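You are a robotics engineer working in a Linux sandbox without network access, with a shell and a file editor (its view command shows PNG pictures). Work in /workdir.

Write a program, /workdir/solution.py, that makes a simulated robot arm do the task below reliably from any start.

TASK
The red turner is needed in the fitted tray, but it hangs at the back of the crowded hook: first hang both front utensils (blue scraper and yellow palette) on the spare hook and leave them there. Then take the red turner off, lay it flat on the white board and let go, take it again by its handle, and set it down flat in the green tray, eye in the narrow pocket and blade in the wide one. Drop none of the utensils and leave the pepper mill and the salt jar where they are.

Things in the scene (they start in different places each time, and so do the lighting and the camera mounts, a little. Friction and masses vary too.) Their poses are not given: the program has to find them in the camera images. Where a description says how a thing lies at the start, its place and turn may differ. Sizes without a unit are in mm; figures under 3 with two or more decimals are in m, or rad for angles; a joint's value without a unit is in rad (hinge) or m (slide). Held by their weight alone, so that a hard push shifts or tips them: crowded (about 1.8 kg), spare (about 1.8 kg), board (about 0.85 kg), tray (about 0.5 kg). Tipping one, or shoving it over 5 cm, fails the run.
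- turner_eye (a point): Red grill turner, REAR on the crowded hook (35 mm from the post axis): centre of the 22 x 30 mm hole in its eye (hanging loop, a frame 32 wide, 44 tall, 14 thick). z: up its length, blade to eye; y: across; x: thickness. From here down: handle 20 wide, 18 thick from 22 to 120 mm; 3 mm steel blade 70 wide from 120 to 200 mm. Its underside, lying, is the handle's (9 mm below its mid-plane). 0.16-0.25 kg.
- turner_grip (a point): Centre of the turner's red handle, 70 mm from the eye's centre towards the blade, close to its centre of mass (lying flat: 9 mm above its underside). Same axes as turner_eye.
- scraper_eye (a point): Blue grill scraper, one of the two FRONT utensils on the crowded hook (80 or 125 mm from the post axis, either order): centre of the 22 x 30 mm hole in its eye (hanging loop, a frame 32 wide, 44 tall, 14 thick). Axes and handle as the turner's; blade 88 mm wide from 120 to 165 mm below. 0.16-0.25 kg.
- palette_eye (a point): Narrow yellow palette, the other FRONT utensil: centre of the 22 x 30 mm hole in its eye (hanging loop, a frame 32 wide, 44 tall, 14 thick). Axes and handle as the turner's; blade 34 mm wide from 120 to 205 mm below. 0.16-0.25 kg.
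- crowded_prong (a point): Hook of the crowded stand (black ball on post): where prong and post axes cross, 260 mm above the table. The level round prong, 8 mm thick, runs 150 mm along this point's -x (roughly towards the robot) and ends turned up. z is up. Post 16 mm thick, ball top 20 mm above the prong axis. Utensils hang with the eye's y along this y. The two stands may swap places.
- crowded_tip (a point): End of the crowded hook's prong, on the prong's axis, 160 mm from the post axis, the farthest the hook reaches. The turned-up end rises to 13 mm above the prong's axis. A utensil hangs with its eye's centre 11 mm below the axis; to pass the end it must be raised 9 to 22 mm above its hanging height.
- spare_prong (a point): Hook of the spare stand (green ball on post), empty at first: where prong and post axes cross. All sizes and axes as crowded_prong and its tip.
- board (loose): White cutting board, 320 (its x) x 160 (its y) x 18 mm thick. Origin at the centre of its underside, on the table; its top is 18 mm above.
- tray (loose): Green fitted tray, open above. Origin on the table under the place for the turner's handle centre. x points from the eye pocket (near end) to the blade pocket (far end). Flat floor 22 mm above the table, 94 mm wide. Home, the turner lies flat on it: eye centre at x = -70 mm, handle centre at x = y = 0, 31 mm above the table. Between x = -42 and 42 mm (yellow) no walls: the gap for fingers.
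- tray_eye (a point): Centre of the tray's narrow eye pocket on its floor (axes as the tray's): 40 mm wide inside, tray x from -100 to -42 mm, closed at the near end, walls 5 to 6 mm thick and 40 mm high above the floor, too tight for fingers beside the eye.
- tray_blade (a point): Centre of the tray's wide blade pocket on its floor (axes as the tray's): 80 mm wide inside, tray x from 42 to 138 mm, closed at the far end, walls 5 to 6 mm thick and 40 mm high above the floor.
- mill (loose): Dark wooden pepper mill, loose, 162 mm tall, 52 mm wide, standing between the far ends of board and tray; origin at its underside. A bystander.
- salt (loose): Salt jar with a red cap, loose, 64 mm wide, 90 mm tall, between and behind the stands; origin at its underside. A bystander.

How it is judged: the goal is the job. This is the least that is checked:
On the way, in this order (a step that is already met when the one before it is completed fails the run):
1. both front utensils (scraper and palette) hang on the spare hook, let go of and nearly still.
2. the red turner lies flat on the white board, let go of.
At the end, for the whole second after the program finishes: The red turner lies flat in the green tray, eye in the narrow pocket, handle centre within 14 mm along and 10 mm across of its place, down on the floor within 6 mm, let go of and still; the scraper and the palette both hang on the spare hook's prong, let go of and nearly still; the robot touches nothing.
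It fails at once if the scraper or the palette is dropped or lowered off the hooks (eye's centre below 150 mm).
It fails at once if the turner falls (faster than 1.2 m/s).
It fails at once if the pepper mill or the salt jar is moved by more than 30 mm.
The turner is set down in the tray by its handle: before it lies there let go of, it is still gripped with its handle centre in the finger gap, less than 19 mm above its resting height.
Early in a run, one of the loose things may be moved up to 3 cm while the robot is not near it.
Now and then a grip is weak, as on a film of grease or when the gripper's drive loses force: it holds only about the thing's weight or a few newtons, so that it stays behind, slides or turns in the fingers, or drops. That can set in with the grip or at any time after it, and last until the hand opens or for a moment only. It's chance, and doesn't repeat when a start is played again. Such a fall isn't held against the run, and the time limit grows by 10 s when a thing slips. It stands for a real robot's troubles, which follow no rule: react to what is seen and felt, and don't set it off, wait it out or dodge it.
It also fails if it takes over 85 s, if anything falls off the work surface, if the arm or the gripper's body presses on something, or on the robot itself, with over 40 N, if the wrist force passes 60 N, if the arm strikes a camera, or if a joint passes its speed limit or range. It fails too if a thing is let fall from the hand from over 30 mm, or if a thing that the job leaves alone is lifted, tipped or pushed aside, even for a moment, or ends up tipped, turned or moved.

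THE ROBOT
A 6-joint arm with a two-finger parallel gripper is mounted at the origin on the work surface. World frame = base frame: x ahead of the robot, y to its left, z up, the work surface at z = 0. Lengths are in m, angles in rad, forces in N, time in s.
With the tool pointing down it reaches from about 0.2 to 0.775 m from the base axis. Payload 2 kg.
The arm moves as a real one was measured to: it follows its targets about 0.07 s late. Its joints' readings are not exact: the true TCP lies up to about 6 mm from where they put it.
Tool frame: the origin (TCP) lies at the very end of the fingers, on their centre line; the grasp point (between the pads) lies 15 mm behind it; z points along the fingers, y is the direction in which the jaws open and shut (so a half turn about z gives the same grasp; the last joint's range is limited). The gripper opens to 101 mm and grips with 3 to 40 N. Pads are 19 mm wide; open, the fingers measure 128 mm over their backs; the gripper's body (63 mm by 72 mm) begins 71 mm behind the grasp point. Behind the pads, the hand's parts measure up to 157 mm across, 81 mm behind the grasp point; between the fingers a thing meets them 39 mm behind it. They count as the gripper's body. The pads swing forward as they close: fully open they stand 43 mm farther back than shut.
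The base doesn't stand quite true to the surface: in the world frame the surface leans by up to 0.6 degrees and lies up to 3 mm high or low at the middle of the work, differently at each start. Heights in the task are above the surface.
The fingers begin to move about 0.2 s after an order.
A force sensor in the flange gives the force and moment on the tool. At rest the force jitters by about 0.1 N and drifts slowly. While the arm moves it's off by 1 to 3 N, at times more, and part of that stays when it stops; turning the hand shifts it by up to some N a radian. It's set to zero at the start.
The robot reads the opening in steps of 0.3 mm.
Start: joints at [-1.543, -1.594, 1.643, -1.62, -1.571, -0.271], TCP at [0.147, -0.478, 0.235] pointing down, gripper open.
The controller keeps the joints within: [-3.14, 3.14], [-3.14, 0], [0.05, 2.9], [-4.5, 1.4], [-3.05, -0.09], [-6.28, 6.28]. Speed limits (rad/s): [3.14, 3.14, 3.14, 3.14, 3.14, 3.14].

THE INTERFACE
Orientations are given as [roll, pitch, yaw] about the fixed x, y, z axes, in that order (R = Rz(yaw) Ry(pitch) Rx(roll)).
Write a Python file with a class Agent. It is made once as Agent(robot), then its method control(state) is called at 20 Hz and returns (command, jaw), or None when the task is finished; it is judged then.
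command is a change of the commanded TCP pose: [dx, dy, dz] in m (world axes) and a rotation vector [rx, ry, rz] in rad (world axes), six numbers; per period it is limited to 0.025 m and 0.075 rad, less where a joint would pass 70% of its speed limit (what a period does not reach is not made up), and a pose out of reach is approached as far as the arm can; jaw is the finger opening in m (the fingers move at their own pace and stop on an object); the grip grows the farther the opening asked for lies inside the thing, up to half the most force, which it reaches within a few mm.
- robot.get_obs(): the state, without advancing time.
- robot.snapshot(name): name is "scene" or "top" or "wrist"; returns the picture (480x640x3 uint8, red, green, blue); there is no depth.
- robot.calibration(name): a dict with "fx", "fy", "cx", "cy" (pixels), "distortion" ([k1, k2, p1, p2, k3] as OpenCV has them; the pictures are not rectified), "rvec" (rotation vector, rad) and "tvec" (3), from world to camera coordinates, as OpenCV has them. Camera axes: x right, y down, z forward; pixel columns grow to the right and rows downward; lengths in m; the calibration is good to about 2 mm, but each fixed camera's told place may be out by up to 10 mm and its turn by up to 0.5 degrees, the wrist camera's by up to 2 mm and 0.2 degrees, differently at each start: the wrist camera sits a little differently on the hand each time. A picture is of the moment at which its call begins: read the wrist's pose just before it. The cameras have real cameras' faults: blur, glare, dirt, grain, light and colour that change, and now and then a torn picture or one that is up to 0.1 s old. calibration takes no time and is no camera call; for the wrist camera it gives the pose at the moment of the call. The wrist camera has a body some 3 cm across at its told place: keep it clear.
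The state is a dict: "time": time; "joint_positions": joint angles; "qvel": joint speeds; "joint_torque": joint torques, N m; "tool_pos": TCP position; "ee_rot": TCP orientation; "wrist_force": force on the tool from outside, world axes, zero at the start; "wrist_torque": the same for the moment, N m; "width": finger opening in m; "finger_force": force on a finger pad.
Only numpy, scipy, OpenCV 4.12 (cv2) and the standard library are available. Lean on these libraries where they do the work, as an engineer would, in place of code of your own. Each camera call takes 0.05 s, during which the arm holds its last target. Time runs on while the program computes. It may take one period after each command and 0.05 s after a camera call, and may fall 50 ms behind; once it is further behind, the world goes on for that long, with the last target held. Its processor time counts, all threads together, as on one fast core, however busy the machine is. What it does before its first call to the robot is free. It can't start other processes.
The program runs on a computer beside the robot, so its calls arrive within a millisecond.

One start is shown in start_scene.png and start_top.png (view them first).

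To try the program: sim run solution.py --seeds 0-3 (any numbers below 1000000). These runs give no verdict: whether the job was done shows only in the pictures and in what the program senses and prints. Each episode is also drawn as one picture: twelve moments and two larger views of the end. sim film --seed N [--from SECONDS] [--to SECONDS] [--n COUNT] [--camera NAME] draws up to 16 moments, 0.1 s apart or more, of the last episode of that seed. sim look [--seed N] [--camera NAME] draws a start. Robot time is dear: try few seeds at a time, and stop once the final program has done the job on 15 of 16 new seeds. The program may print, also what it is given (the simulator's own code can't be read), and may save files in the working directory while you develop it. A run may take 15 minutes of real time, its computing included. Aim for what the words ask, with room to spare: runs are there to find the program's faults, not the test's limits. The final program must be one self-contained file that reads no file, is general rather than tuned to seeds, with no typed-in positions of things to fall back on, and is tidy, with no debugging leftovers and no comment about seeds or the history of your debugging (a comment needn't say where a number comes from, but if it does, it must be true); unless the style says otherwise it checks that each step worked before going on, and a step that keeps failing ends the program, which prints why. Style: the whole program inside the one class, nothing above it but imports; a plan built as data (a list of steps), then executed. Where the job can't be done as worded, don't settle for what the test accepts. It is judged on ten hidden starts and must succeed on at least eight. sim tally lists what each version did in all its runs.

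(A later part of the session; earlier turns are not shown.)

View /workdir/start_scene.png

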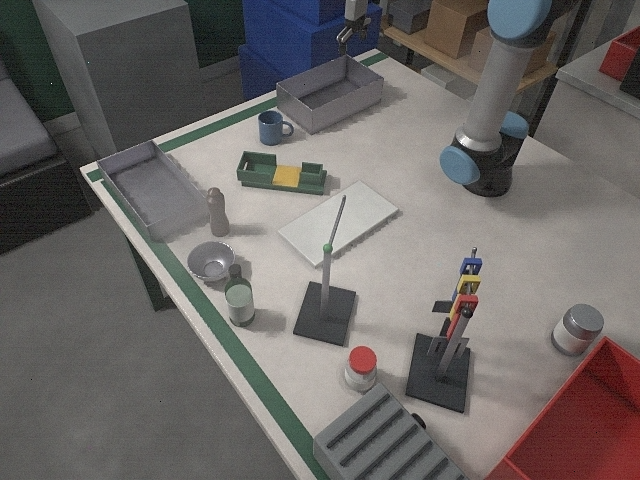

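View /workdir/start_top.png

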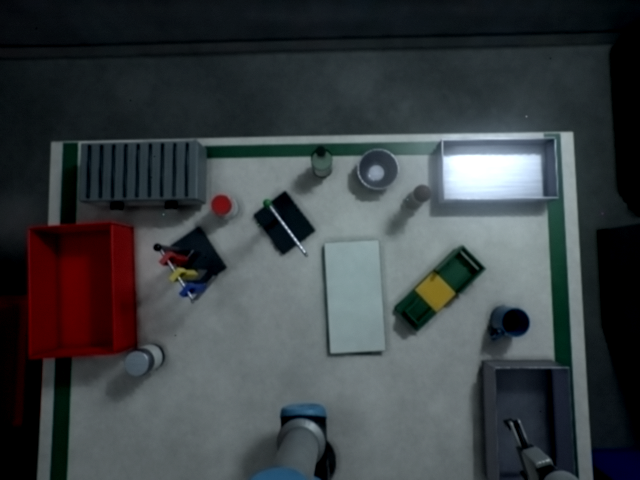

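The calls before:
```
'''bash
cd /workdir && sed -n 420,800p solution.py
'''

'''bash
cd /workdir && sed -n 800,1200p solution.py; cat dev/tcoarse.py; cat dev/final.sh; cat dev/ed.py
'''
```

```text
        yield from self.move([standing(0, 0, 0.01), standing(0, 0, 0.01) + (0, 0, 0.05, 0, 0)], speed=0.15)
        yield from self.check_held()
        self.require(abs(self.held_lean()) < 0.35, f"the {name} does not hang straight from the fingers")

    # ------------------------------------------------------------------ placing steps

    def hang(self, name, distance):
        """Thread the held eye onto the spare hook and leave it `distance` from the post."""
        outside = -self.PRONG_REACH - 0.018
        if self.hook_through(self.held_pose()) != "spare":
            yield from self.recheck_spare()
            path = [self.on_hook("spare", x, self.PASSING) for x in (outside - 0.025, outside)]
            back = self.hand - np.r_[0.08 * self.poses["spare"][:3, 0], 0, 0]
            yield from self.move([back, *path], speed=0.25, blend=0.4)
            yield from self.check_held()
            yield from self.move([self.on_hook("spare", outside, self.PASSING)], speed=0.1, blend=0.1)
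            clear = yield from self.move([self.on_hook("spare", -self.BEFORE_END + 0.008, self.PASSING)],
                                         speed=0.05, blend=0.2, limit=4, sideways=1.2)
            if not clear:
                yield from self.back_off()
                raise self.StepFailed(f"the {name} met the spare hook's end")
        yield from self.move([self.on_hook("spare", -distance, self.PASSING)], speed=0.1, limit=5, sideways=2)
        views = yield from self.check_on_hook("spare")
        _, match = self.fit_hook(views[0], "spare", self.poses["spare"], [name])
        if match < 0.4:
            yield from self.back_off()
            raise self.StepFailed(f"the spare prong is not seen through the {name}'s eye")
        yield from self.leave_on_hook("spare")
        seen = yield from self.see_hanging(name, "spare")
        self.require(seen, f"the {name} is not seen on the spare hook")
        self.require(self.local("spare", self.poses[name])[0] > -distance - 0.02,
                     f"the {name} hangs too near the prong's end")

    def back_off(self):
        """Draw the held eye back off the spare prong."""
        yield from self.move([self.on_hook("spare", -self.PRONG_REACH - 0.04, self.PASSING)], speed=0.06, sideways=2)

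    def lay_on_board(self):
        by_eye = self.held.width == self.EYE_WIDTH
        if not by_eye:
            yield from self.move(self.draw_in(self.hand, 0.06, 0.36), speed=0.2, blend=0.4)
        yield from self.measure_board()
        board = self.poses["board"]
        stands = np.mean([self.local("board", self.poses[hook])[1] for hook in self.HOOKS])
        # Away from the stands, and on a near board farther out, where the arm is less folded.
        along = np.interp(np.linalg.norm(board[:2, 3]), (0.48, 0.53), (0.0, -0.035))
        place = self.lying(board @ self.pose((along, -0.015 * np.sign(stands), self.BOARD_TOP)))
        if by_eye:
            yield from self.swing_down(place)
        else:
            yield from self.move([self.holding(place, 0.015)], speed=0.25)
            yield from self.move([self.holding(place, -0.014)], speed=0.02, blend=0.1, limit=3)
        turner, match = yield from self.let_go_and_look(place)
        x, y, _ = self.local("board", self.nudged(turner, (0, 0, -0.089, 0, 0, 0)))
        self.require(match > 0.45 and abs(x) < 0.05 and abs(y) < 0.045, "the turner is not seen lying on the board")
        self.poses["turner"] = turner
        self.astray.discard("turner")

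    def swing_down(self, place):
        """Swing the turner's eye down about its blade's end, so that it turns in the fingers."""
        length = self.UTENSILS["turner"][2]
        yaw = self.heading(place)
        foot = self.pose(self.at(place, -self.HALF_THICK, 0, -length), yaw)

        def swung(degrees, margin):
            angle, tilt = np.radians([degrees, np.interp(degrees, (35, 45, 90), (35, 42, 0))])
            eye = self.at(foot, -length * np.sin(angle), 0, margin + length * np.cos(angle))
            return self.hand_at(eye, yaw, tilt)

        ready = swung(35, 0.055)
        yield from self.move([ready], speed=0.2)
        yield from self.check_held()
        # A turner that droops must touch down at once, so that it is dragged and not pushed end-on.
        start = np.clip(np.degrees(self.hand[4] + self.held_lean()), 0, 40)
        margins = (np.interp(start, (15, 30), (0, 0.012)), 0.007, max(-self.held.pose[2, 3], 0.011))
        path = [swung(degrees, np.interp(degrees, (start, 50, 90), margins)) for degrees in np.linspace(start, 90, 14)]
        clear = yield from self.move([swung(start, 0.025), *path], speed=0.13, limit=14)
        if clear:
            yield from self.move([self.hand - (0, 0, 0.014, 0, 0)], speed=0.009, blend=0.05, limit=3.5)
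        elif self.hand[2] > path[-1][2] + 0.012:
            yield from self.move([self.hand + (0, 0, 0.03, 0, 0), ready + (0, 0, 0.02, 0, 0)], speed=0.12)
            raise self.StepFailed("the turner jammed on the board")

    def set_in_tray(self):
        def home():
            return self.lying(self.poses["tray"] @ self.pose((0, 0, self.TRAY_FLOOR)))

        over = self.holding(home(), 0.058)
        if np.linalg.norm(self.hand[:2] - over[:2]) > 0.03:
            short = self.holding(self.nudged(home(), (0, 0, 0.17, 0, 0, 0)), 0.058)
            path = self.draw_in(self.hand, max(over[2] - self.hand[2], 0), self.FREE_RADIUS)
            yield from self.move([*path, short, over], speed=0.3, blend=0.4)
        else:
            yield from self.move([np.r_[self.hand[:2], over[2], self.hand[3:]], over], speed=0.1)
        views = yield from self.check_held()
        tray, match = self.fit(views, "tray", self.poses["tray"], (0.001, 0.001, 0, 0, 0, 0.003), ["turner"])
        if match < 0.45:
            tray = self.search(views, "tray", tray, ["turner"], x=(0.02, 0.002), y=(0.02, 0.002), rz=(0.1, 0.02))
            tray, match = self.fit(views, "tray", tray, (0.002, 0.002, 0, 0, 0, 0.01), ["turner"])
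        if match > 0.5:
            self.poses["tray"] = tray
        yield from self.move([self.holding(home(), 0.052)], speed=0.06, blend=0.15, turn_speed=0.7)
        clear = yield from self.move([self.holding(home(), 0.006)], speed=0.05, blend=0.2, limit=4)
        if clear:
            yield from self.move([self.holding(home(), -0.006)], speed=0.013, blend=0.1, limit=2.5)
        self.require(self.hand[2] < self.holding(home(), 0.010)[2], "the turner met the tray's walls")
        turner, match = yield from self.let_go_and_look(home())
        x, y, _ = self.local("tray", self.nudged(turner, (0, 0, -self.HANDLE_AT, 0, 0, 0)))
        self.require(match > 0.45 and abs(x) < 0.010 and abs(y) < 0.006, "the turner is not seen lying in the tray")
        print(f"the turner lies {1000 * x:.1f} mm along and {1000 * y:.1f} mm across from its place")
        self.astray.discard("turner")

    def let_go_and_look(self, place):
        """Release the turner, rise, and fit it lying flat near `place`."""
        yield from self.open(self.held.width + 0.026)
        self.astray.add("turner")
        self.poses["turner"] = place
        hover = self.over_lying(place, -self.HANDLE_AT, 0.08)
        yield from self.move([self.hand + (0, 0, 0.04, 0, 0), hover], speed=0.25)
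        return self.fit_lying([(yield from self.look())], "turner", place)

    # ------------------------------------------------------------------ the grip

    def close(self, name, pose, width):
        """Close on a part of the given width of a utensil that is at `pose`."""
        self.jaw = width - 0.012
        yield from self.wait(0.3)
        for _ in range(15):
            before = self.state["width"]
            yield from self.wait(self.DT)
            if abs(self.state["width"] - before) < 2e-4 and before < width + 0.004:
                break
        if abs(self.state["width"] - width) > 0.004:
            yield from self.open(width + 0.026)
            raise self.StepFailed(f"the fingers did not close on the {name}")
        self.held = SimpleNamespace(name=name, pose=np.linalg.inv(self.tool()) @ pose, width=width)
        try:
            yield from self.check_held(resting=True)
        except self.StepFailed:
            yield from self.open(width + 0.026)
            raise

    def open(self, opening):
        if self.held:
            self.poses[self.held.name] = self.held_pose()
            self.held = None
        self.jaw = opening
        for _ in range(20):
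            if self.state["width"] > opening - 0.008:
                break
            yield from self.wait(self.DT)

    def lose(self):
        """Note that the utensil has left the fingers, open them and fail the step."""
        name = self.held.name
        self.astray.add(name)
        yield from self.open(self.held.width + 0.026)
        raise self.StepFailed(f"the {name} is no longer in the hand")

    def check_held(self, resting=False):
        """Measure how the utensil sits between the fingers; returns the views taken.

        While it is still `resting` on its support its height is known; later it can only sink.
        """
        views = [(yield from self.look(0.05 if resting else 0.2))]
        name, tool = self.held.name, self.tool()
        hanging = self.held_pose()[2, 2] > 0.7
        pose, match = self.fit_held(views, name, self.held_pose(), "z" if hanging != resting else "x")
        if match < 0.62 and not resting:
            other, better = self.fit_held(views, name, self.held_pose(), "xz")
            if better > match + 0.08:
                pose, match = other, better
        if self.state["width"] < self.held.width - 0.006:
            yield from self.lose()
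        self.require(match > 0.35, f"the {name} is not recognised in the hand")
        self.held.pose = np.linalg.inv(tool) @ pose
        self.poses[name] = pose
        return views

    def grip_is_weak(self):
        return self.state["finger_force"] < 9

    def held_pose(self):
        return self.tool() @ self.held.pose

    def held_lean(self):
        """Angle from the fingers' direction to the held utensil's, positive away from the camera."""
        return np.arctan2(self.held.pose[0, 2], -self.held.pose[2, 2])

    def hand_at(self, eye, yaw, tilt):
        """The hand pose of this attitude that puts the held eye's centre at a point."""
        return np.r_[eye - self.attitude(yaw, tilt).apply(self.held.pose[:3, 3]), yaw, tilt]

    def holding(self, target, above=0.0):
        """The hand pose that puts the held utensil at, or straight above, a pose."""
        tool = target[:3, :3] @ self.held.pose[:3, :3].T
        yaw = np.arctan2(-tool[0, 1], tool[1, 1])
        tilt = np.arctan2(tool[:2, 2] @ (np.cos(yaw), np.sin(yaw)), -tool[2, 2])
        return self.hand_at(target[:3, 3] + (0, 0, above), yaw, tilt)

    def on_hook(self, hook, x, z):
        return self.holding(self.poses[hook] @ self.pose((x, 0, z)))

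    def over_lying(self, utensil, along, height):
        """Hand pose above a point along a lying utensil, camera on the eye's side."""
        point = self.at(utensil, 0, 0, along)
        middle = self.bearing(point) + 0.3
        yaw = middle + (self.heading(utensil) - middle + np.pi) % (2 * np.pi) - np.pi
        return np.r_[point + (0, 0, height), yaw, 0]

    # ------------------------------------------------------------------ motion

    def wait(self, seconds):
        for _ in range(round(seconds / self.DT)):
            yield np.zeros(6)

    def move(self, waypoints, speed, blend=0.3, limit=np.inf, sideways=np.inf, turn_speed=1.4):
        """Follow waypoints with rounded corners, watching the grip.

        Returns False if it stopped early because the wrist force changed by over `limit`, or
        the force across the fingertips, which the wrist's moment shows more finely, by over
        `sideways`.
        """
        points = np.array([self.hand, *waypoints], float)
        steps = np.diff(points, axis=0)
        spans = np.maximum(np.linalg.norm(steps[:, :3], axis=1) / speed,
                           np.linalg.norm(steps[:, 3:], axis=1) / turn_speed)
        knots = np.r_[0, np.cumsum(spans + 1e-6)]
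        window = np.hanning(round(blend / self.DT) + 2)[1:-1]
        times = self.DT * np.arange(2 - len(window), np.ceil(knots[-1] / self.DT) + len(window))
        path = np.column_stack([np.convolve(np.interp(times, knots, column), window / window.sum(), "valid")
                                for column in points.T])
        force, moment = self.state["wrist_force"], self.state["wrist_torque"]
        for point in path:
            yield self.command(point)
            if self.held and self.state["width"] < self.held.width - 0.006:
                yield from self.lose()
            if (np.linalg.norm(self.state["wrist_force"] - force) > limit
                    or np.linalg.norm(self.state["wrist_torque"] - moment) > sideways * self.WRIST_TO_GRIP):
                yield self.command(np.r_[self.state["tool_pos"], self.hand[3:]])
                return False
        return True

    def command(self, hand):
        turn = self.attitude(*hand[3:]) * self.attitude(*self.hand[3:]).inv()
        change = np.r_[hand[:3] - self.hand[:3], turn.as_rotvec()]
        self.hand = hand
        return change

    def route(self, goal, height):
        """Waypoints for the empty hand: up to `height`, round the base, down to `goal`."""
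        ends = np.array([self.hand, goal])
        ends[:, 2] = np.maximum(ends[:, 2], height if np.linalg.norm(goal[:2] - self.hand[:2]) > 0.02 else goal[2])
        ends[:, :2] = np.column_stack([np.hypot(ends[:, 0], ends[:, 1]), np.arctan2(ends[:, 1], ends[:, 0])])
        arc = np.linspace(ends[0], ends[1], 12)
        arc[:, :2] = arc[:, :1] * np.column_stack([np.cos(arc[:, 1]), np.sin(arc[:, 1])])
        return [*arc, goal]

    def round_tips(self, goal):
        """Waypoints that take a held utensil to `goal` on the robot's side of both hooks."""
        tips = [self.at(self.poses[hook], -self.PRONG_REACH, 0, 0) for hook in self.HOOKS]
        radius = min(np.hypot(*tip[:2]) for tip in tips) - 0.05
        between = [self.hand + share * (goal - self.hand) for share in (0.1, 0.5, 0.9)]
        return [*(self.draw_in(point, 0, radius)[1] for point in between), goal]

    @staticmethod
    def draw_in(hand, rise, radius):
        """Two waypoints: straight up by `rise`, then towards the base until within `radius`."""
        up = hand + (0, 0, rise, 0, 0)
        return [up, np.r_[up[:2] * min(1, radius / np.hypot(*up[:2])), up[2:]]]

    # ------------------------------------------------------------------ frames

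    @staticmethod
    def pose(position, yaw=0.0, rotation=None):
        matrix = np.eye(4)
        matrix[:3, :3] = (Rotation.from_euler("z", yaw) if rotation is None else rotation).as_matrix()
        matrix[:3, 3] = position
        return matrix

    @staticmethod
    def at(pose, x, y, z):
        return pose[:3] @ (x, y, z, 1.0)

    @staticmethod
    def apply(pose, points):
        return points @ pose[:3, :3].T + pose[:3, 3]

    @staticmethod
    def attitude(yaw, tilt):
        return Rotation.from_euler("ZY", (yaw, np.pi - tilt))

    @staticmethod
    def bearing(vector):
        return np.arctan2(vector[1], vector[0])

    def yaw_of(self, pose):
        return self.bearing(pose[:, 0])

    def heading(self, utensil):
        """Direction from eye to blade of a lying utensil."""
        return self.bearing(-utensil[:, 2])

    def local(self, name, pose):
        """A pose's origin in a named thing's frame."""
        return (np.linalg.inv(self.poses[name]) @ pose)[:3, 3]

    def lying(self, support):
        """A utensil lying along a frame's x, its handle's centre over the origin."""
        return self.nudged(support, (-self.HANDLE_AT, 0, self.HALF_THICK, 0, -np.pi / 2, 0))

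    def tool(self):
        return self.pose(self.state["tool_pos"], rotation=Rotation.from_euler("xyz", self.state["ee_rot"]))

    def nudged(self, pose, change):
        return pose @ self.pose(change[:3], rotation=Rotation.from_rotvec(change[3:]))

    # ------------------------------------------------------------------ pictures

    def look(self, pause=0.2):
        """Let the arm come to rest, make up what a limited command left out, and take a wrist view."""
        yield from self.wait(pause)
        turn = self.attitude(*self.hand[3:]) * Rotation.from_euler("xyz", self.state["ee_rot"]).inv()
        short = np.r_[self.hand[:3] - self.state["tool_pos"], turn.as_rotvec()]
        if np.linalg.norm(short[:3]) > 0.004 or turn.magnitude() > 0.02:
            for _ in range(8):
                yield short / 8
            yield from self.wait(0.25)
        return self.view("wrist")

    def view(self, camera):
        """The median of three pictures, which removes grain and a torn frame."""
        calibration = self.robot.calibration(camera)
        a, b, c = (self.robot.snapshot(camera) for _ in range(3))
        image = np.maximum(np.minimum(a, b), np.minimum(np.maximum(a, b), c))
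        to_camera = self.pose(calibration["tvec"], rotation=Rotation.from_rotvec(calibration["rvec"]))
        view = SimpleNamespace(image=image, lens=calibration, centre=np.linalg.inv(to_camera)[:3, 3],
                               maps={}, fingertips=None)
        if camera == "wrist":
            # The fingertips swing back along an arc as they open.
            half = self.state["width"] / 2
            back = 0.051 - np.sqrt(max(0.051 ** 2 - half ** 2, 0))
            tips = np.array([(0.01, -half, -back), (0.01, half, -back)])
            view.fingertips = self.project(view, self.apply(self.tool(), tips))
        return view

    @staticmethod
    def project(view, points):
        if not points.size:
            return points[..., :2]
        lens = view.lens
        matrix = np.array([(lens["fx"], 0, lens["cx"]), (0, lens["fy"], lens["cy"]), (0, 0, 1)])
        pixels, _ = cv2.projectPoints(points.reshape(-1, 3), np.array(lens["rvec"]), np.array(lens["tvec"]),
                                      matrix, np.array(lens["distortion"]))
        return pixels.reshape(*points.shape[:-1], 2)

    @staticmethod
    def sample(image, pixels):
        return cv2.remap(image, pixels.astype(np.float32), None, cv2.INTER_LINEAR)

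    @staticmethod
    def colour_map(view, colour):
        """How strongly each pixel has a colour, 0 to 1, with the picture's median taken as grey."""
        if colour not in view.maps:
            grey = np.median(view.image[::8, ::8].reshape(-1, 3), axis=0).astype(np.float32)
            r, g, b = cv2.split(cv2.GaussianBlur(view.image, (3, 3), 0) / np.maximum(grey, 1))
            if colour == "red":
                excess = r - np.maximum(g, b) - np.maximum(g - b, 0)
            elif colour == "green":
                excess = g - np.maximum(r, b)
            elif colour == "blue":
                excess = b - np.maximum(r, g)
            else:
                excess = np.minimum(r, g) - b
            view.maps[colour] = np.clip(excess / (np.maximum(np.maximum(r, g), b) + 0.15), 0, 1)
        return view.maps[colour]

    @staticmethod
    def edge_map(view):
        """Colour gradient energy per pixel: its two double-angle components and its total."""
        if "edges" not in view.maps:
```

```text
        if "edges" not in view.maps:
            image = cv2.GaussianBlur(cv2.log(view.image.astype(np.float32) + 30), (5, 5), 0.9)
            gx = cv2.Sobel(image, -1, 1, 0, scale=1 / 8)
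            gy = cv2.Sobel(image, -1, 0, 1, scale=1 / 8)
            mean = np.full((1, 3), 1 / 3)
            xx, xy, yy = (cv2.transform(product, mean) for product in (gx * gx, gx * gy, gy * gy))
            view.maps["edges"] = cv2.merge([xx - yy, 2 * xy, xx + yy])
        return view.maps["edges"]

    # ------------------------------------------------------------------ rough places

    def plan_view(self, view, image, height):
        """A picture redrawn on the world's x-y grid at one height."""
        points = np.dstack([self.grid, np.full(self.grid.shape[:2], height)])
        return self.sample(image, self.project(view, points))

    def spots(self, views, colour, height, size):
        """Plan of small patches of a colour which both fixed cameras see at that height."""
        product = 1.0
        for view in views:
            plan = self.plan_view(view, self.colour_map(view, colour), height)
            spot = (cv2.GaussianBlur(plan, (0, 0), size / self.CELL)
                    - 1.5 * cv2.GaussianBlur(plan, (0, 0), 3 * size / self.CELL))
            product = product * cv2.dilate(np.maximum(spot, 0), np.ones((7, 7)))
        return cv2.GaussianBlur(np.sqrt(product), (0, 0), 2)

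    def peak(self, plan):
        return self.grid[np.unravel_index(plan.argmax(), plan.shape)]

    def find_crowded(self, views):
        plans = {name: self.spots(views, colour, self.PRONG_Z + 0.008, 0.007)
                 for name, (colour, _, _) in self.UTENSILS.items()}
        together = np.prod([cv2.dilate(plan, np.ones((25, 25))) for plan in plans.values()], axis=0)
        near = np.linalg.norm(self.grid - self.peak(cv2.blur(together, (9, 9))), axis=-1) < 0.09
        eyes = {name: self.peak(plan * near) for name, plan in plans.items()}
        self.order = sorted(("scraper", "palette"), key=lambda name: -np.linalg.norm(eyes[name] - eyes["turner"]))
        along = eyes["turner"] - eyes[self.order[0]]
        self.require(0.06 < np.linalg.norm(along) < 0.12, "no row of three utensils is seen")
        middle = np.r_[np.mean(list(eyes.values()), axis=0), self.PRONG_Z]
        hook = self.pose(middle, self.bearing(along)) @ self.pose((0.080, 0, 0))
        self.poses["crowded"] = hook
        for name, distance in zip([*self.order, "turner"], (0.125, 0.080, 0.035)):
            self.poses[name] = hook @ self.pose((-distance, 0, self.HANGING))

    def find_spare(self, views):
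        ball = np.r_[self.peak(self.spots(views, "green", self.PRONG_Z + 0.01, 0.007)), self.PRONG_Z]
        yaws = self.bearing(ball) + np.arange(-0.8, 0.8, 0.03)
        scores = [sum(self.scores(view, "spare", self.pose(ball, yaw), (),
                                  self.offsets(x=(0.012, 0.006), y=(0.016, 0.002))).max() for view in views)
                  for yaw in yaws]
        self.poses["spare"] = self.pose(ball, yaws[np.argmax(scores)])

    def find_tray(self, views):
        centre = self.peak(self.spots(views, "yellow", self.TRAY_FLOOR, 0.03))
        green = self.plan_view(views[0], self.colour_map(views[0], "green"), self.TRAY_FLOOR + 0.02)
        offsets = self.grid - centre
        weight = np.where((np.linalg.norm(offsets, axis=-1) < 0.14) & (green > 0.04), green, 0)
        self.require(weight.sum() > 5, "no tray is seen")
        _, axes = np.linalg.eigh(np.cov(offsets.reshape(-1, 2).T, aweights=weight.ravel()))
        along = axes[:, 1] * np.sign(axes[:, 1] @ centre)
        self.poses["tray"] = self.pose(np.r_[centre, 0], self.bearing(along))

    def find_board(self, views):
        """The best board-sized outline between the stands and the tray."""
        tray = self.poses["tray"][:2, 3]
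        stand = min((self.poses[name][:2, 3] for name in self.HOOKS),
                    key=lambda place: np.linalg.norm(place - tray))
        between = np.r_[(tray + stand) / 2, 0]
        offsets = self.offsets(x=(0.2, 0.006), y=(0.12, 0.004))
        best = -np.inf
        for yaw in self.bearing(between) + np.arange(-0.6, 0.61, 0.05):
            pose = self.pose(between, yaw)
            scores = self.scores(views[0], "board", pose, (), offsets)
            if scores.max() > best:
                best, self.poses["board"] = scores.max(), self.nudged(pose, offsets[scores.argmax()])

    def lying_guesses(self, view, name):
        """Poses, both ways round, for every patch of a utensil's colour shaped like its handle."""
        height = 0.02
        plan = self.plan_view(view, self.colour_map(view, self.UTENSILS[name][0]), height)
        count, labels = cv2.connectedComponents((plan > 0.1).astype(np.uint8))
        for label in range(1, count):
            cells = self.grid[labels == label]
            if len(cells) < 60:
                continue
            variances, axes = np.linalg.eigh(np.cov(cells.T))
            width, length = np.sqrt(12 * np.abs(variances))
            if width < 0.05 and 0.08 < length < 0.19:
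                for along in (axes[:, 1], -axes[:, 1]):
                    centre = np.r_[cells.mean(0) + 0.024 * along, height - self.HALF_THICK]
                    yield self.lying(self.pose(centre, self.bearing(along)))

    # ------------------------------------------------------------------ models

    def build_models(self):
        """Solid models: boxes (x0, x1, y0, y1, z0, z1) and rods (end, end, radius), in mm."""
        models = {}
        for name, (colour, blade, length) in self.UTENSILS.items():
            # Eye and handle look about 1 mm slimmer than their nominal sizes.
            painted = [(-6.5, 6.5, -16, 16, 15, 22), (-6.5, 6.5, -16, 16, -22, -15), (-6.5, 6.5, -16, -11, -15, 15),
                       (-6.5, 6.5, 11, 16, -15, 15), (-9, 9, -9.6, 9.6, -120, -22)]
            steel = [(-1.5, 1.5, -500 * blade, 500 * blade, -1000 * length, -120)]
            models[name] = self.model(painted, steel, colour=colour, spacing=3)
        ball = ((0, 0, 10), (0, 0, 10), 10)
        prong = ((-12, 0, 0), (-148, 0, 0), 4)
        end = ((-156, 0, 9), (-156, 0, 9), 4)
        for hook, colour in zip(self.HOOKS, (None, "green")):
            models[hook] = self.model(rods=[ball, prong, end], colour=colour, spacing=3)
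            models[hook].bulk = np.array([[(-160, 0), (-4.5, 4.5), (-2, 4)]]) / 1000
        walls = [(-105, -42, -25, -20, 22, 62), (-105, -42, 20, 25, 22, 62), (-106, -100, -25, 25, 22, 62),
                 (42, 144, -45, -40, 22, 62), (42, 144, 40, 45, 22, 62), (138, 144, -45, 45, 22, 62)]
        floor = (-120, 144, -47, 47, 21, 21.8)
        models["tray"] = self.model([(-42, 42, -46, 46, 21.9, 22.2)], [*walls, floor], colour="yellow", spacing=6)
        models["board"] = self.model(plain=[(-160, 160, -80, 80, 17.9, 18)], spacing=12, contrast=0.008)
        return models

    @staticmethod
    def model(painted=(), plain=(), rods=(), colour=None, spacing=4, contrast=0.02):
        """Sample the boxes' edges, the painted boxes' faces (skin) and a shell just outside them (halo)."""
        boxes = np.array([*painted, *plain], float).reshape(-1, 3, 2)
        edges, skin, halo = [], [], []
        for index, box in enumerate(boxes):
            counts = np.round((box[:, 1] - box[:, 0]) / spacing).astype(int)
            inner = [np.linspace(*box[axis], 2 * counts[axis] + 1)[1::2] for axis in range(3)]
            for axis in range(3):
                line = itertools.product(*(inner[k] if k == axis else box[k] for k in range(3)))
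                edges += [(*point, *np.eye(3)[axis]) for point in line]
                if index < len(painted):
                    skin += itertools.product(*(box[k] if k == axis else inner[k][::2] for k in range(3)))
                    halo += itertools.product(*(inner[k][::2] if k == axis else box[k] + (-spacing, spacing)
                                                for k in range(3)))
        edges = np.reshape(edges, (-1, 6))
        return SimpleNamespace(boxes=boxes / 1000, bulk=boxes / 1000, painted=boxes[:len(painted)] / 1000,
                               edges=edges[:, :3] / 1000, tangents=edges[:, 3:],
                               skin=np.reshape(skin, (-1, 3)) / 1000, halo=np.reshape(halo, (-1, 3)) / 1000,
                               rods=[(np.array(a) / 1000, np.array(b) / 1000, r / 1000) for a, b, r in rods],
                               colour=colour, contrast=contrast, spacing=spacing / 1000)

    def outline(self, model, camera):
        """A model's edge points, their tangents, its skin and its halo as seen from a camera."""
        points, tangents, skin = [model.edges], [model.tangents], [model.skin]
        halo = [model.halo[~self.crosses(model.painted + (-0.001, 0.001), model.halo, camera, -np.inf)]]
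        for index, (start, end, radius) in enumerate(model.rods):
            sight = (camera - start) / np.linalg.norm(camera - start)
            across = np.cross((1, 0, 0), sight)
            across /= np.linalg.norm(across)
            count = round(np.linalg.norm(end - start) / model.spacing)
            if count:
                line = np.linspace(start, end, count)
                points += [line + radius * across, line - radius * across]
                tangents.append(np.tile((1.0, 0, 0), (2 * count, 1)))
            else:
                angles = np.linspace(0, 2 * np.pi, 20, endpoint=False)[:, None]
                ring = np.cos(angles) * across + np.sin(angles) * np.cross(sight, across)
                points.append(start + radius * ring)
                tangents.append(np.cross(sight, ring))
                if index == 0:
                    skin.append(start + 0.7 * radius * ring)
                    halo.append(start + 1.4 * radius * ring)
        return map(np.vstack, (points, tangents, skin, halo))

    @staticmethod
    def crosses(boxes, points, camera, beyond=0.0):
        """Which points' lines of sight cross a box nearer than them (or anywhere, if `beyond` is -inf)."""
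        hits = (boxes + (2e-5, -2e-5) - points[:, None, :, None]) / ((camera - points)[:, None, :, None] + 1e-12)
        enter, leave = hits.min(-1).max(-1), hits.max(-1).min(-1)
        return ((enter < leave) & (leave > beyond)).any(-1)

    def visible(self, view, points, solids):
        """Which world points are in the picture, clear of the gripper and of (boxes, pose) solids."""
        u, v = self.project(view, points).T
        seen = (u > 4) & (u < 635) & (v > 4) & (v < 475)
        if view.fingertips is not None:
            left, right = np.sort(view.fingertips[:, 0])
            below = v - view.fingertips[0, 1]
            outside = np.maximum(left - u, u - right)
            seen &= ((below < -6) | ((outside < 3) & (below < 112) & (v < 400))
                     | ((outside > 45) & (below < 35)) | ((outside > 95) & (v < 390)))
        for boxes, pose in solids:
            inverse = np.linalg.inv(pose)
            seen &= ~self.crosses(boxes, self.apply(inverse, points), self.apply(inverse, view.centre))
        return seen

    def features(self, view, name, pose, behind):
        """A model's visible edge, skin and halo points: their pixels, and how these move with its pose."""
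        model = self.models[name]
        edges, tangents, skin, halo = self.outline(model, self.apply(np.linalg.inv(pose), view.centre))
        points = np.vstack([edges, skin, halo])
        kind = np.repeat([0, 1, 2], [len(edges), len(skin), len(halo)])
        solids = [(model.boxes, pose)] + [(self.models[other].bulk, self.poses[other]) for other in behind]
        seen = self.visible(view, self.apply(pose, points), solids)
        points, tangents, kind = points[seen], tangents[seen[kind == 0]], kind[seen]
        step = 1e-4
        moved = [points + step * axis for axis in np.eye(3)]
        moved += [points + step * np.cross(axis, points) for axis in np.eye(3)]
        pixels = self.project(view, self.apply(pose, points))
        jacobian = (self.project(view, self.apply(pose, np.array(moved))) - pixels) / step
        along = np.einsum("kni,nk->ni", jacobian[:3, kind == 0], tangents)
        # Foreshortened edges are thinned out, so that each counts by its length in the picture.
        edges = np.flatnonzero(np.arange(len(along)) * 0.618 % 1 < np.linalg.norm(along, axis=1) * model.spacing / 4)
        angle = np.arctan2(along[edges, 0], -along[edges, 1])
        return SimpleNamespace(pixels=pixels, jacobian=jacobian, edges=edges,
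                               skin=np.flatnonzero(kind == 1), halo=np.flatnonzero(kind == 2),
                               normals=np.column_stack([np.cos(angle), np.sin(angle)]),
                               double=np.column_stack([np.cos(2 * angle), np.sin(2 * angle)]))

    # ------------------------------------------------------------------ fitting

    @staticmethod
    def offsets(**ranges):
        """A grid of pose changes; each keyword gives (half range, step) for one axis."""
        axes = [np.linspace(-ranges[key][0], ranges[key][0], 2 * round(ranges[key][0] / ranges[key][1]) + 1)
                if key in ranges else [0.0] for key in ("x", "y", "z", "rx", "ry", "rz")]
        return np.stack(np.meshgrid(*axes, indexing="ij"), -1).reshape(-1, 6)

    def scores(self, view, name, pose, behind, offsets):
        """How well a model's edges and colour match a view, for each small change of its pose."""
        model = self.models[name]
        seen = self.features(view, name, pose, behind)
        if len(seen.edges) < 10:
            return np.zeros(len(offsets))
        key = ("directions", model.contrast)
        if key not in view.maps:
            energy = self.edge_map(view)
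            view.maps[key] = cv2.GaussianBlur(energy[..., :2] / (energy[..., 2:] + model.contrast ** 2), (5, 5), 1.0)

        def sampled(image, batch, points):
            shift = batch @ seen.jacobian[:, points].reshape(6, -1).astype(np.float32)
            return self.sample(image, shift.reshape(len(batch), -1, 2) + seen.pixels[points].astype(np.float32))

        stride = 1 + len(seen.edges) // 150
        double = seen.double[::stride].astype(np.float32)
        totals = []
        for batch in np.array_split(offsets.astype(np.float32), 1 + len(offsets) // 2000):
            directions = sampled(view.maps[key], batch, seen.edges[::stride])
            totals.append(directions.reshape(len(batch), -1) @ double.ravel() / len(double))
            for points, weight in ((seen.skin, 0.6), (seen.halo, -0.6)):
                if model.colour and len(points):
                    colour = sampled(self.colour_map(view, model.colour), batch, points[::1 + len(points) // 60])
                    totals[-1] += weight * np.minimum(colour / 0.2, 1).mean(1)
        return np.concatenate(totals)

    def search(self, views, name, pose, behind=(), pull=0.0, **ranges):
        """The best pose on a grid of changes, looked at more finely round its best cells.

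        `pull` is the score that a change of a whole half range must gain to be preferred.
        """
        reach = np.maximum(self.offsets(**{key: (half, half) for key, (half, _) in ranges.items()})[-1], 1e-9)

        def score(offsets):
            match = sum(self.scores(view, name, pose, behind, offsets) for view in views)
            return match - pull * ((offsets / reach) ** 2).sum(1)

        coarse = self.offsets(**ranges)
        thirds = self.offsets(**{key: (step / 3, step / 3) for key, (_, step) in ranges.items()})
        best = coarse[np.argsort(-score(coarse))[:2 + len(coarse) // 50][:40]]
        fine = (best[:, None] + thirds).reshape(-1, 6)
        return self.nudged(pose, fine[score(fine).argmax()])

    def fit(self, views, name, pose, spread, behind=()):
        """Pull a model's edges onto the pictures' edges.

        `spread` is the starting pose's uncertainty along its six axes, 0 for a fixed one.
        Returns the pose and the share of the visible edge points that match.
        """
        spread = np.array(spread)
        colour, contrast = self.models[name].colour, self.models[name].contrast
        total = np.zeros(6)
        for reach in (4.0, 2.5, 2.0):
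            rows, gaps, weights, painted = [], [], [], []
            steps = np.arange(-reach, reach + 0.1, 0.25)
            for view in views:
                seen = self.features(view, name, pose, behind)
                if len(seen.edges) < 10:
                    continue
                pixels = seen.pixels[seen.edges, None] + steps[:, None] * seen.normals[:, None]
                smooth = cv2.remap(self.edge_map(view), pixels.astype(np.float32), None, cv2.INTER_CUBIC)
                energy = np.einsum("nsi,ni->ns", smooth[..., :2], seen.double)
                crest = (energy > np.roll(energy, 1, 1)) & (energy >= np.roll(energy, -1, 1)) & (energy > 0)
                crest[:, [0, -1]] = False
                strength = np.where(crest, energy / (np.abs(energy) + contrast ** 2), 0)
                best = (strength * np.exp(-0.5 * (steps / reach) ** 2)).argmax(1)
                rows.append(np.einsum("kni,ni->nk", seen.jacobian[:, seen.edges], seen.normals))
                gaps.append(steps[best])
                weights.append(strength[np.arange(len(best)), best])
                if colour and len(seen.skin):
                    painted.append(self.sample(self.colour_map(view, colour), seen.pixels[None, seen.skin])[0])
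            if not rows:
                return pose, 0.0
            rows, gaps, weights = np.vstack(rows) * spread, np.concatenate(gaps), np.concatenate(weights)
            # Neighbouring points err alike, so all of them together count as a few dozen.
            trust = weights * np.sqrt(min(1, 40 * len(views) / len(gaps)))
            change = least_squares(self.misfit, np.zeros(6), method="lm", args=(rows, gaps, trust, total)).x
            total += change
            pose = self.nudged(pose, change * spread)
        if painted and np.mean(np.concatenate(painted) > 0.04) < 0.35:
            return pose, 0.0
        return pose, float(np.mean((np.abs(gaps - rows @ change) < 1.2) & (weights > 0.3)))

    @staticmethod
    def misfit(change, rows, gaps, trust, so_far):
        """Residuals: the edges' pixel errors, large ones softened, and the pose's departure from its start."""
        errors = gaps - rows @ change
        return np.r_[trust * errors * np.sqrt(2 / (np.hypot(0.7, errors) + 0.7)), so_far + change]

    def fit_hook(self, view, hook, pose, behind):
        """Fit a hook of known height to one view."""
        pose = self.search([view], hook, pose, behind, x=(0.006, 0.001), y=(0.003, 0.001), rz=(0.02, 0.005))
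        return self.fit([view], hook, pose, (0.003, 0.003, 0, 0, 0, 0.02), behind)

    def fit_hanging(self, views, name, pose, reach, behind):
        """Fit a utensil hanging at a known height within `reach` along the prong; it may twist and sway."""
        pose = self.search(views, name, pose, behind, x=(reach, 0.002), y=(0.006, 0.002), rz=(0.4, 0.1))
        pose = self.search(views, name, pose, behind, x=(0.002, 0.001), y=(0.002, 0.001), ry=(0.02, 0.02),
                           rz=(0.1, 0.05))
        return self.fit(views, name, pose, (0.003, 0.003, 0, 0.02, 0.02, 0.15), behind)

    def fit_held(self, views, name, pose, free):
        """Fit a utensil between the fingers, where it can only slide along the pads and turn.

        One view tells little of depth, so it is best to leave only one of its axes, "x" or "z", `free`.
        """
        behind = [hook for hook in [self.hook_through(pose)] if hook]
        if free == "xz":
            pose = self.search(views, name, pose, behind, x=(0.012, 0.002), z=(0.02, 0.002), ry=(0.5, 0.025))
            pose = self.search(views, name, pose, behind, x=(0.016, 0.002), z=(0.016, 0.002), ry=(0.25, 0.025))
        pose = self.search(views, name, pose, behind, pull=0.05, y=(0.003, 0.0015), ry=(0.03, 0.015), rz=(0.09, 0.045),
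                           **{free[-1]: (0.006, 0.0015)})
        x, z = (0.003 if axis in free else 0.0001 for axis in "xz")
        return self.fit(views, name, pose, (x, 0.002, z, 0.01, 0.03, 0.05), behind)

    def fit_lying(self, views, name, pose, anyhow=False):
        """Fit a utensil lying flat at about the given height or, `anyhow`, perhaps propped on something."""
        pose = self.search(views, name, pose, y=(0.021, 0.0015), z=(0.021, 0.003), rx=(0.15, 0.025))
        height, slope = (0.024, 0.24) if anyhow else (0.008, 0)
        for _ in range(2):
            # Changes of height are tried along the line of sight, where one view tells least.
            sight = self.apply(np.linalg.inv(pose), views[0].centre)
            offsets = self.offsets(x=(height, height / 6), y=(0.002, 0.001), z=(0.004, 0.002), rx=(0.015, 0.015),
                                   ry=(slope, 0.03))
            offsets[:, 1:3] += offsets[:, :1] * sight[1:] / sight[0]
            scores = sum(self.scores(view, name, pose, (), offsets) for view in views)
            pose = self.nudged(pose, offsets[scores.argmax()])
        return self.fit(views, name, pose, (0.004, 0.004, 0.004, 0.03, *[0.05 if anyhow else 0.005] * 2))
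import sys; sys.path.insert(0,'/workdir/dev')
from dbg import *
import glob
ims=[]
for f in sorted(glob.glob('d/start*'))+(sorted(glob.glob('d/run_*')) if len(sys.argv)>1 else []):
    d=pickle.load(open(f,'rb'))
    class R:
        i=0
        def calibration(s,n): return d[n+'_c']
        def snapshot(s,n): s.i+=1; return d[n][s.i%3]
    a=solution.Agent(R()); t0=time.process_time()
    V=[a.view('top'),a.view('scene')] if 'start' in f else d[0][:2]; tt=[]
    for fn in (a.find_crowded,a.find_spare,a.find_tray,a.find_board):
        fn(V); tt.append(round(time.process_time()-t0,2))
    im=V[0].image.copy()
    for n,p in a.poses.items():
        ft=a.features(V[0],n,p,())
        if n in a.UTENSILS: cv2.circle(im,tuple(a.project(V[0],p[:3,3]).astype(int).tolist()),2,dict(turner=(255,0,0),scraper=(0,200,255),palette=(255,255,0))[n],-1); continue
        for q in ft.pixels[ft.edges].round().astype(int): im[q[1],q[0]]=(255,0,255)
    ims.append(im[150:380,110:510]); print(f,tt,{n:np.r_[a.poses[n][:2,3],a.yaw_of(a.poses[n])].round(2).tolist() for n in ('crowded','spare','board','tray')})
while len(ims)%4: ims.append(ims[0]*0)
cv2.imwrite('d/a.png',np.vstack([np.hstack(ims[i:i+4]) for i in range(0,len(ims),4)])[...,::-1])
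sim run solution.py --seeds $1 > d/log_$1.txt; grep -v -e ' done$' -e 'printed:' -e '^[0-9]* run' d/log_$1.txt | sed 's/(forces smoothed.*limit)//'
python3 - $(grep -o '/workdir/pics/.*png' d/log_$1.txt) <<'P'
import sys,cv2,numpy as np
ims=[]
for f in sys.argv[1:]:
    im=cv2.imread(f); ims.append(np.hstack([im[675:1125,150:500],im[675:1125,600:1200],cv2.resize(im[450:675,300:600],(600,450))]))
cv2.imwrite('d/a.png',np.vstack(ims))
P
class Ed:
    def __init__(s,f='/workdir/solution.py'): s.f=f; s.t=open(f).read()
    def rep(s,a,b,n=1):
        assert s.t.count(a)==n,(s.t.count(a),a); s.t=s.t.replace(a,b)
    def span(s,a,b,new):
        assert s.t.count(a)==1,a
        i=s.t.index(a); j=s.t.index(b,i+1); s.t=s.t[:i]+new+s.t[j:]
    def save(s): open(s.f,'w').write(s.t)
```

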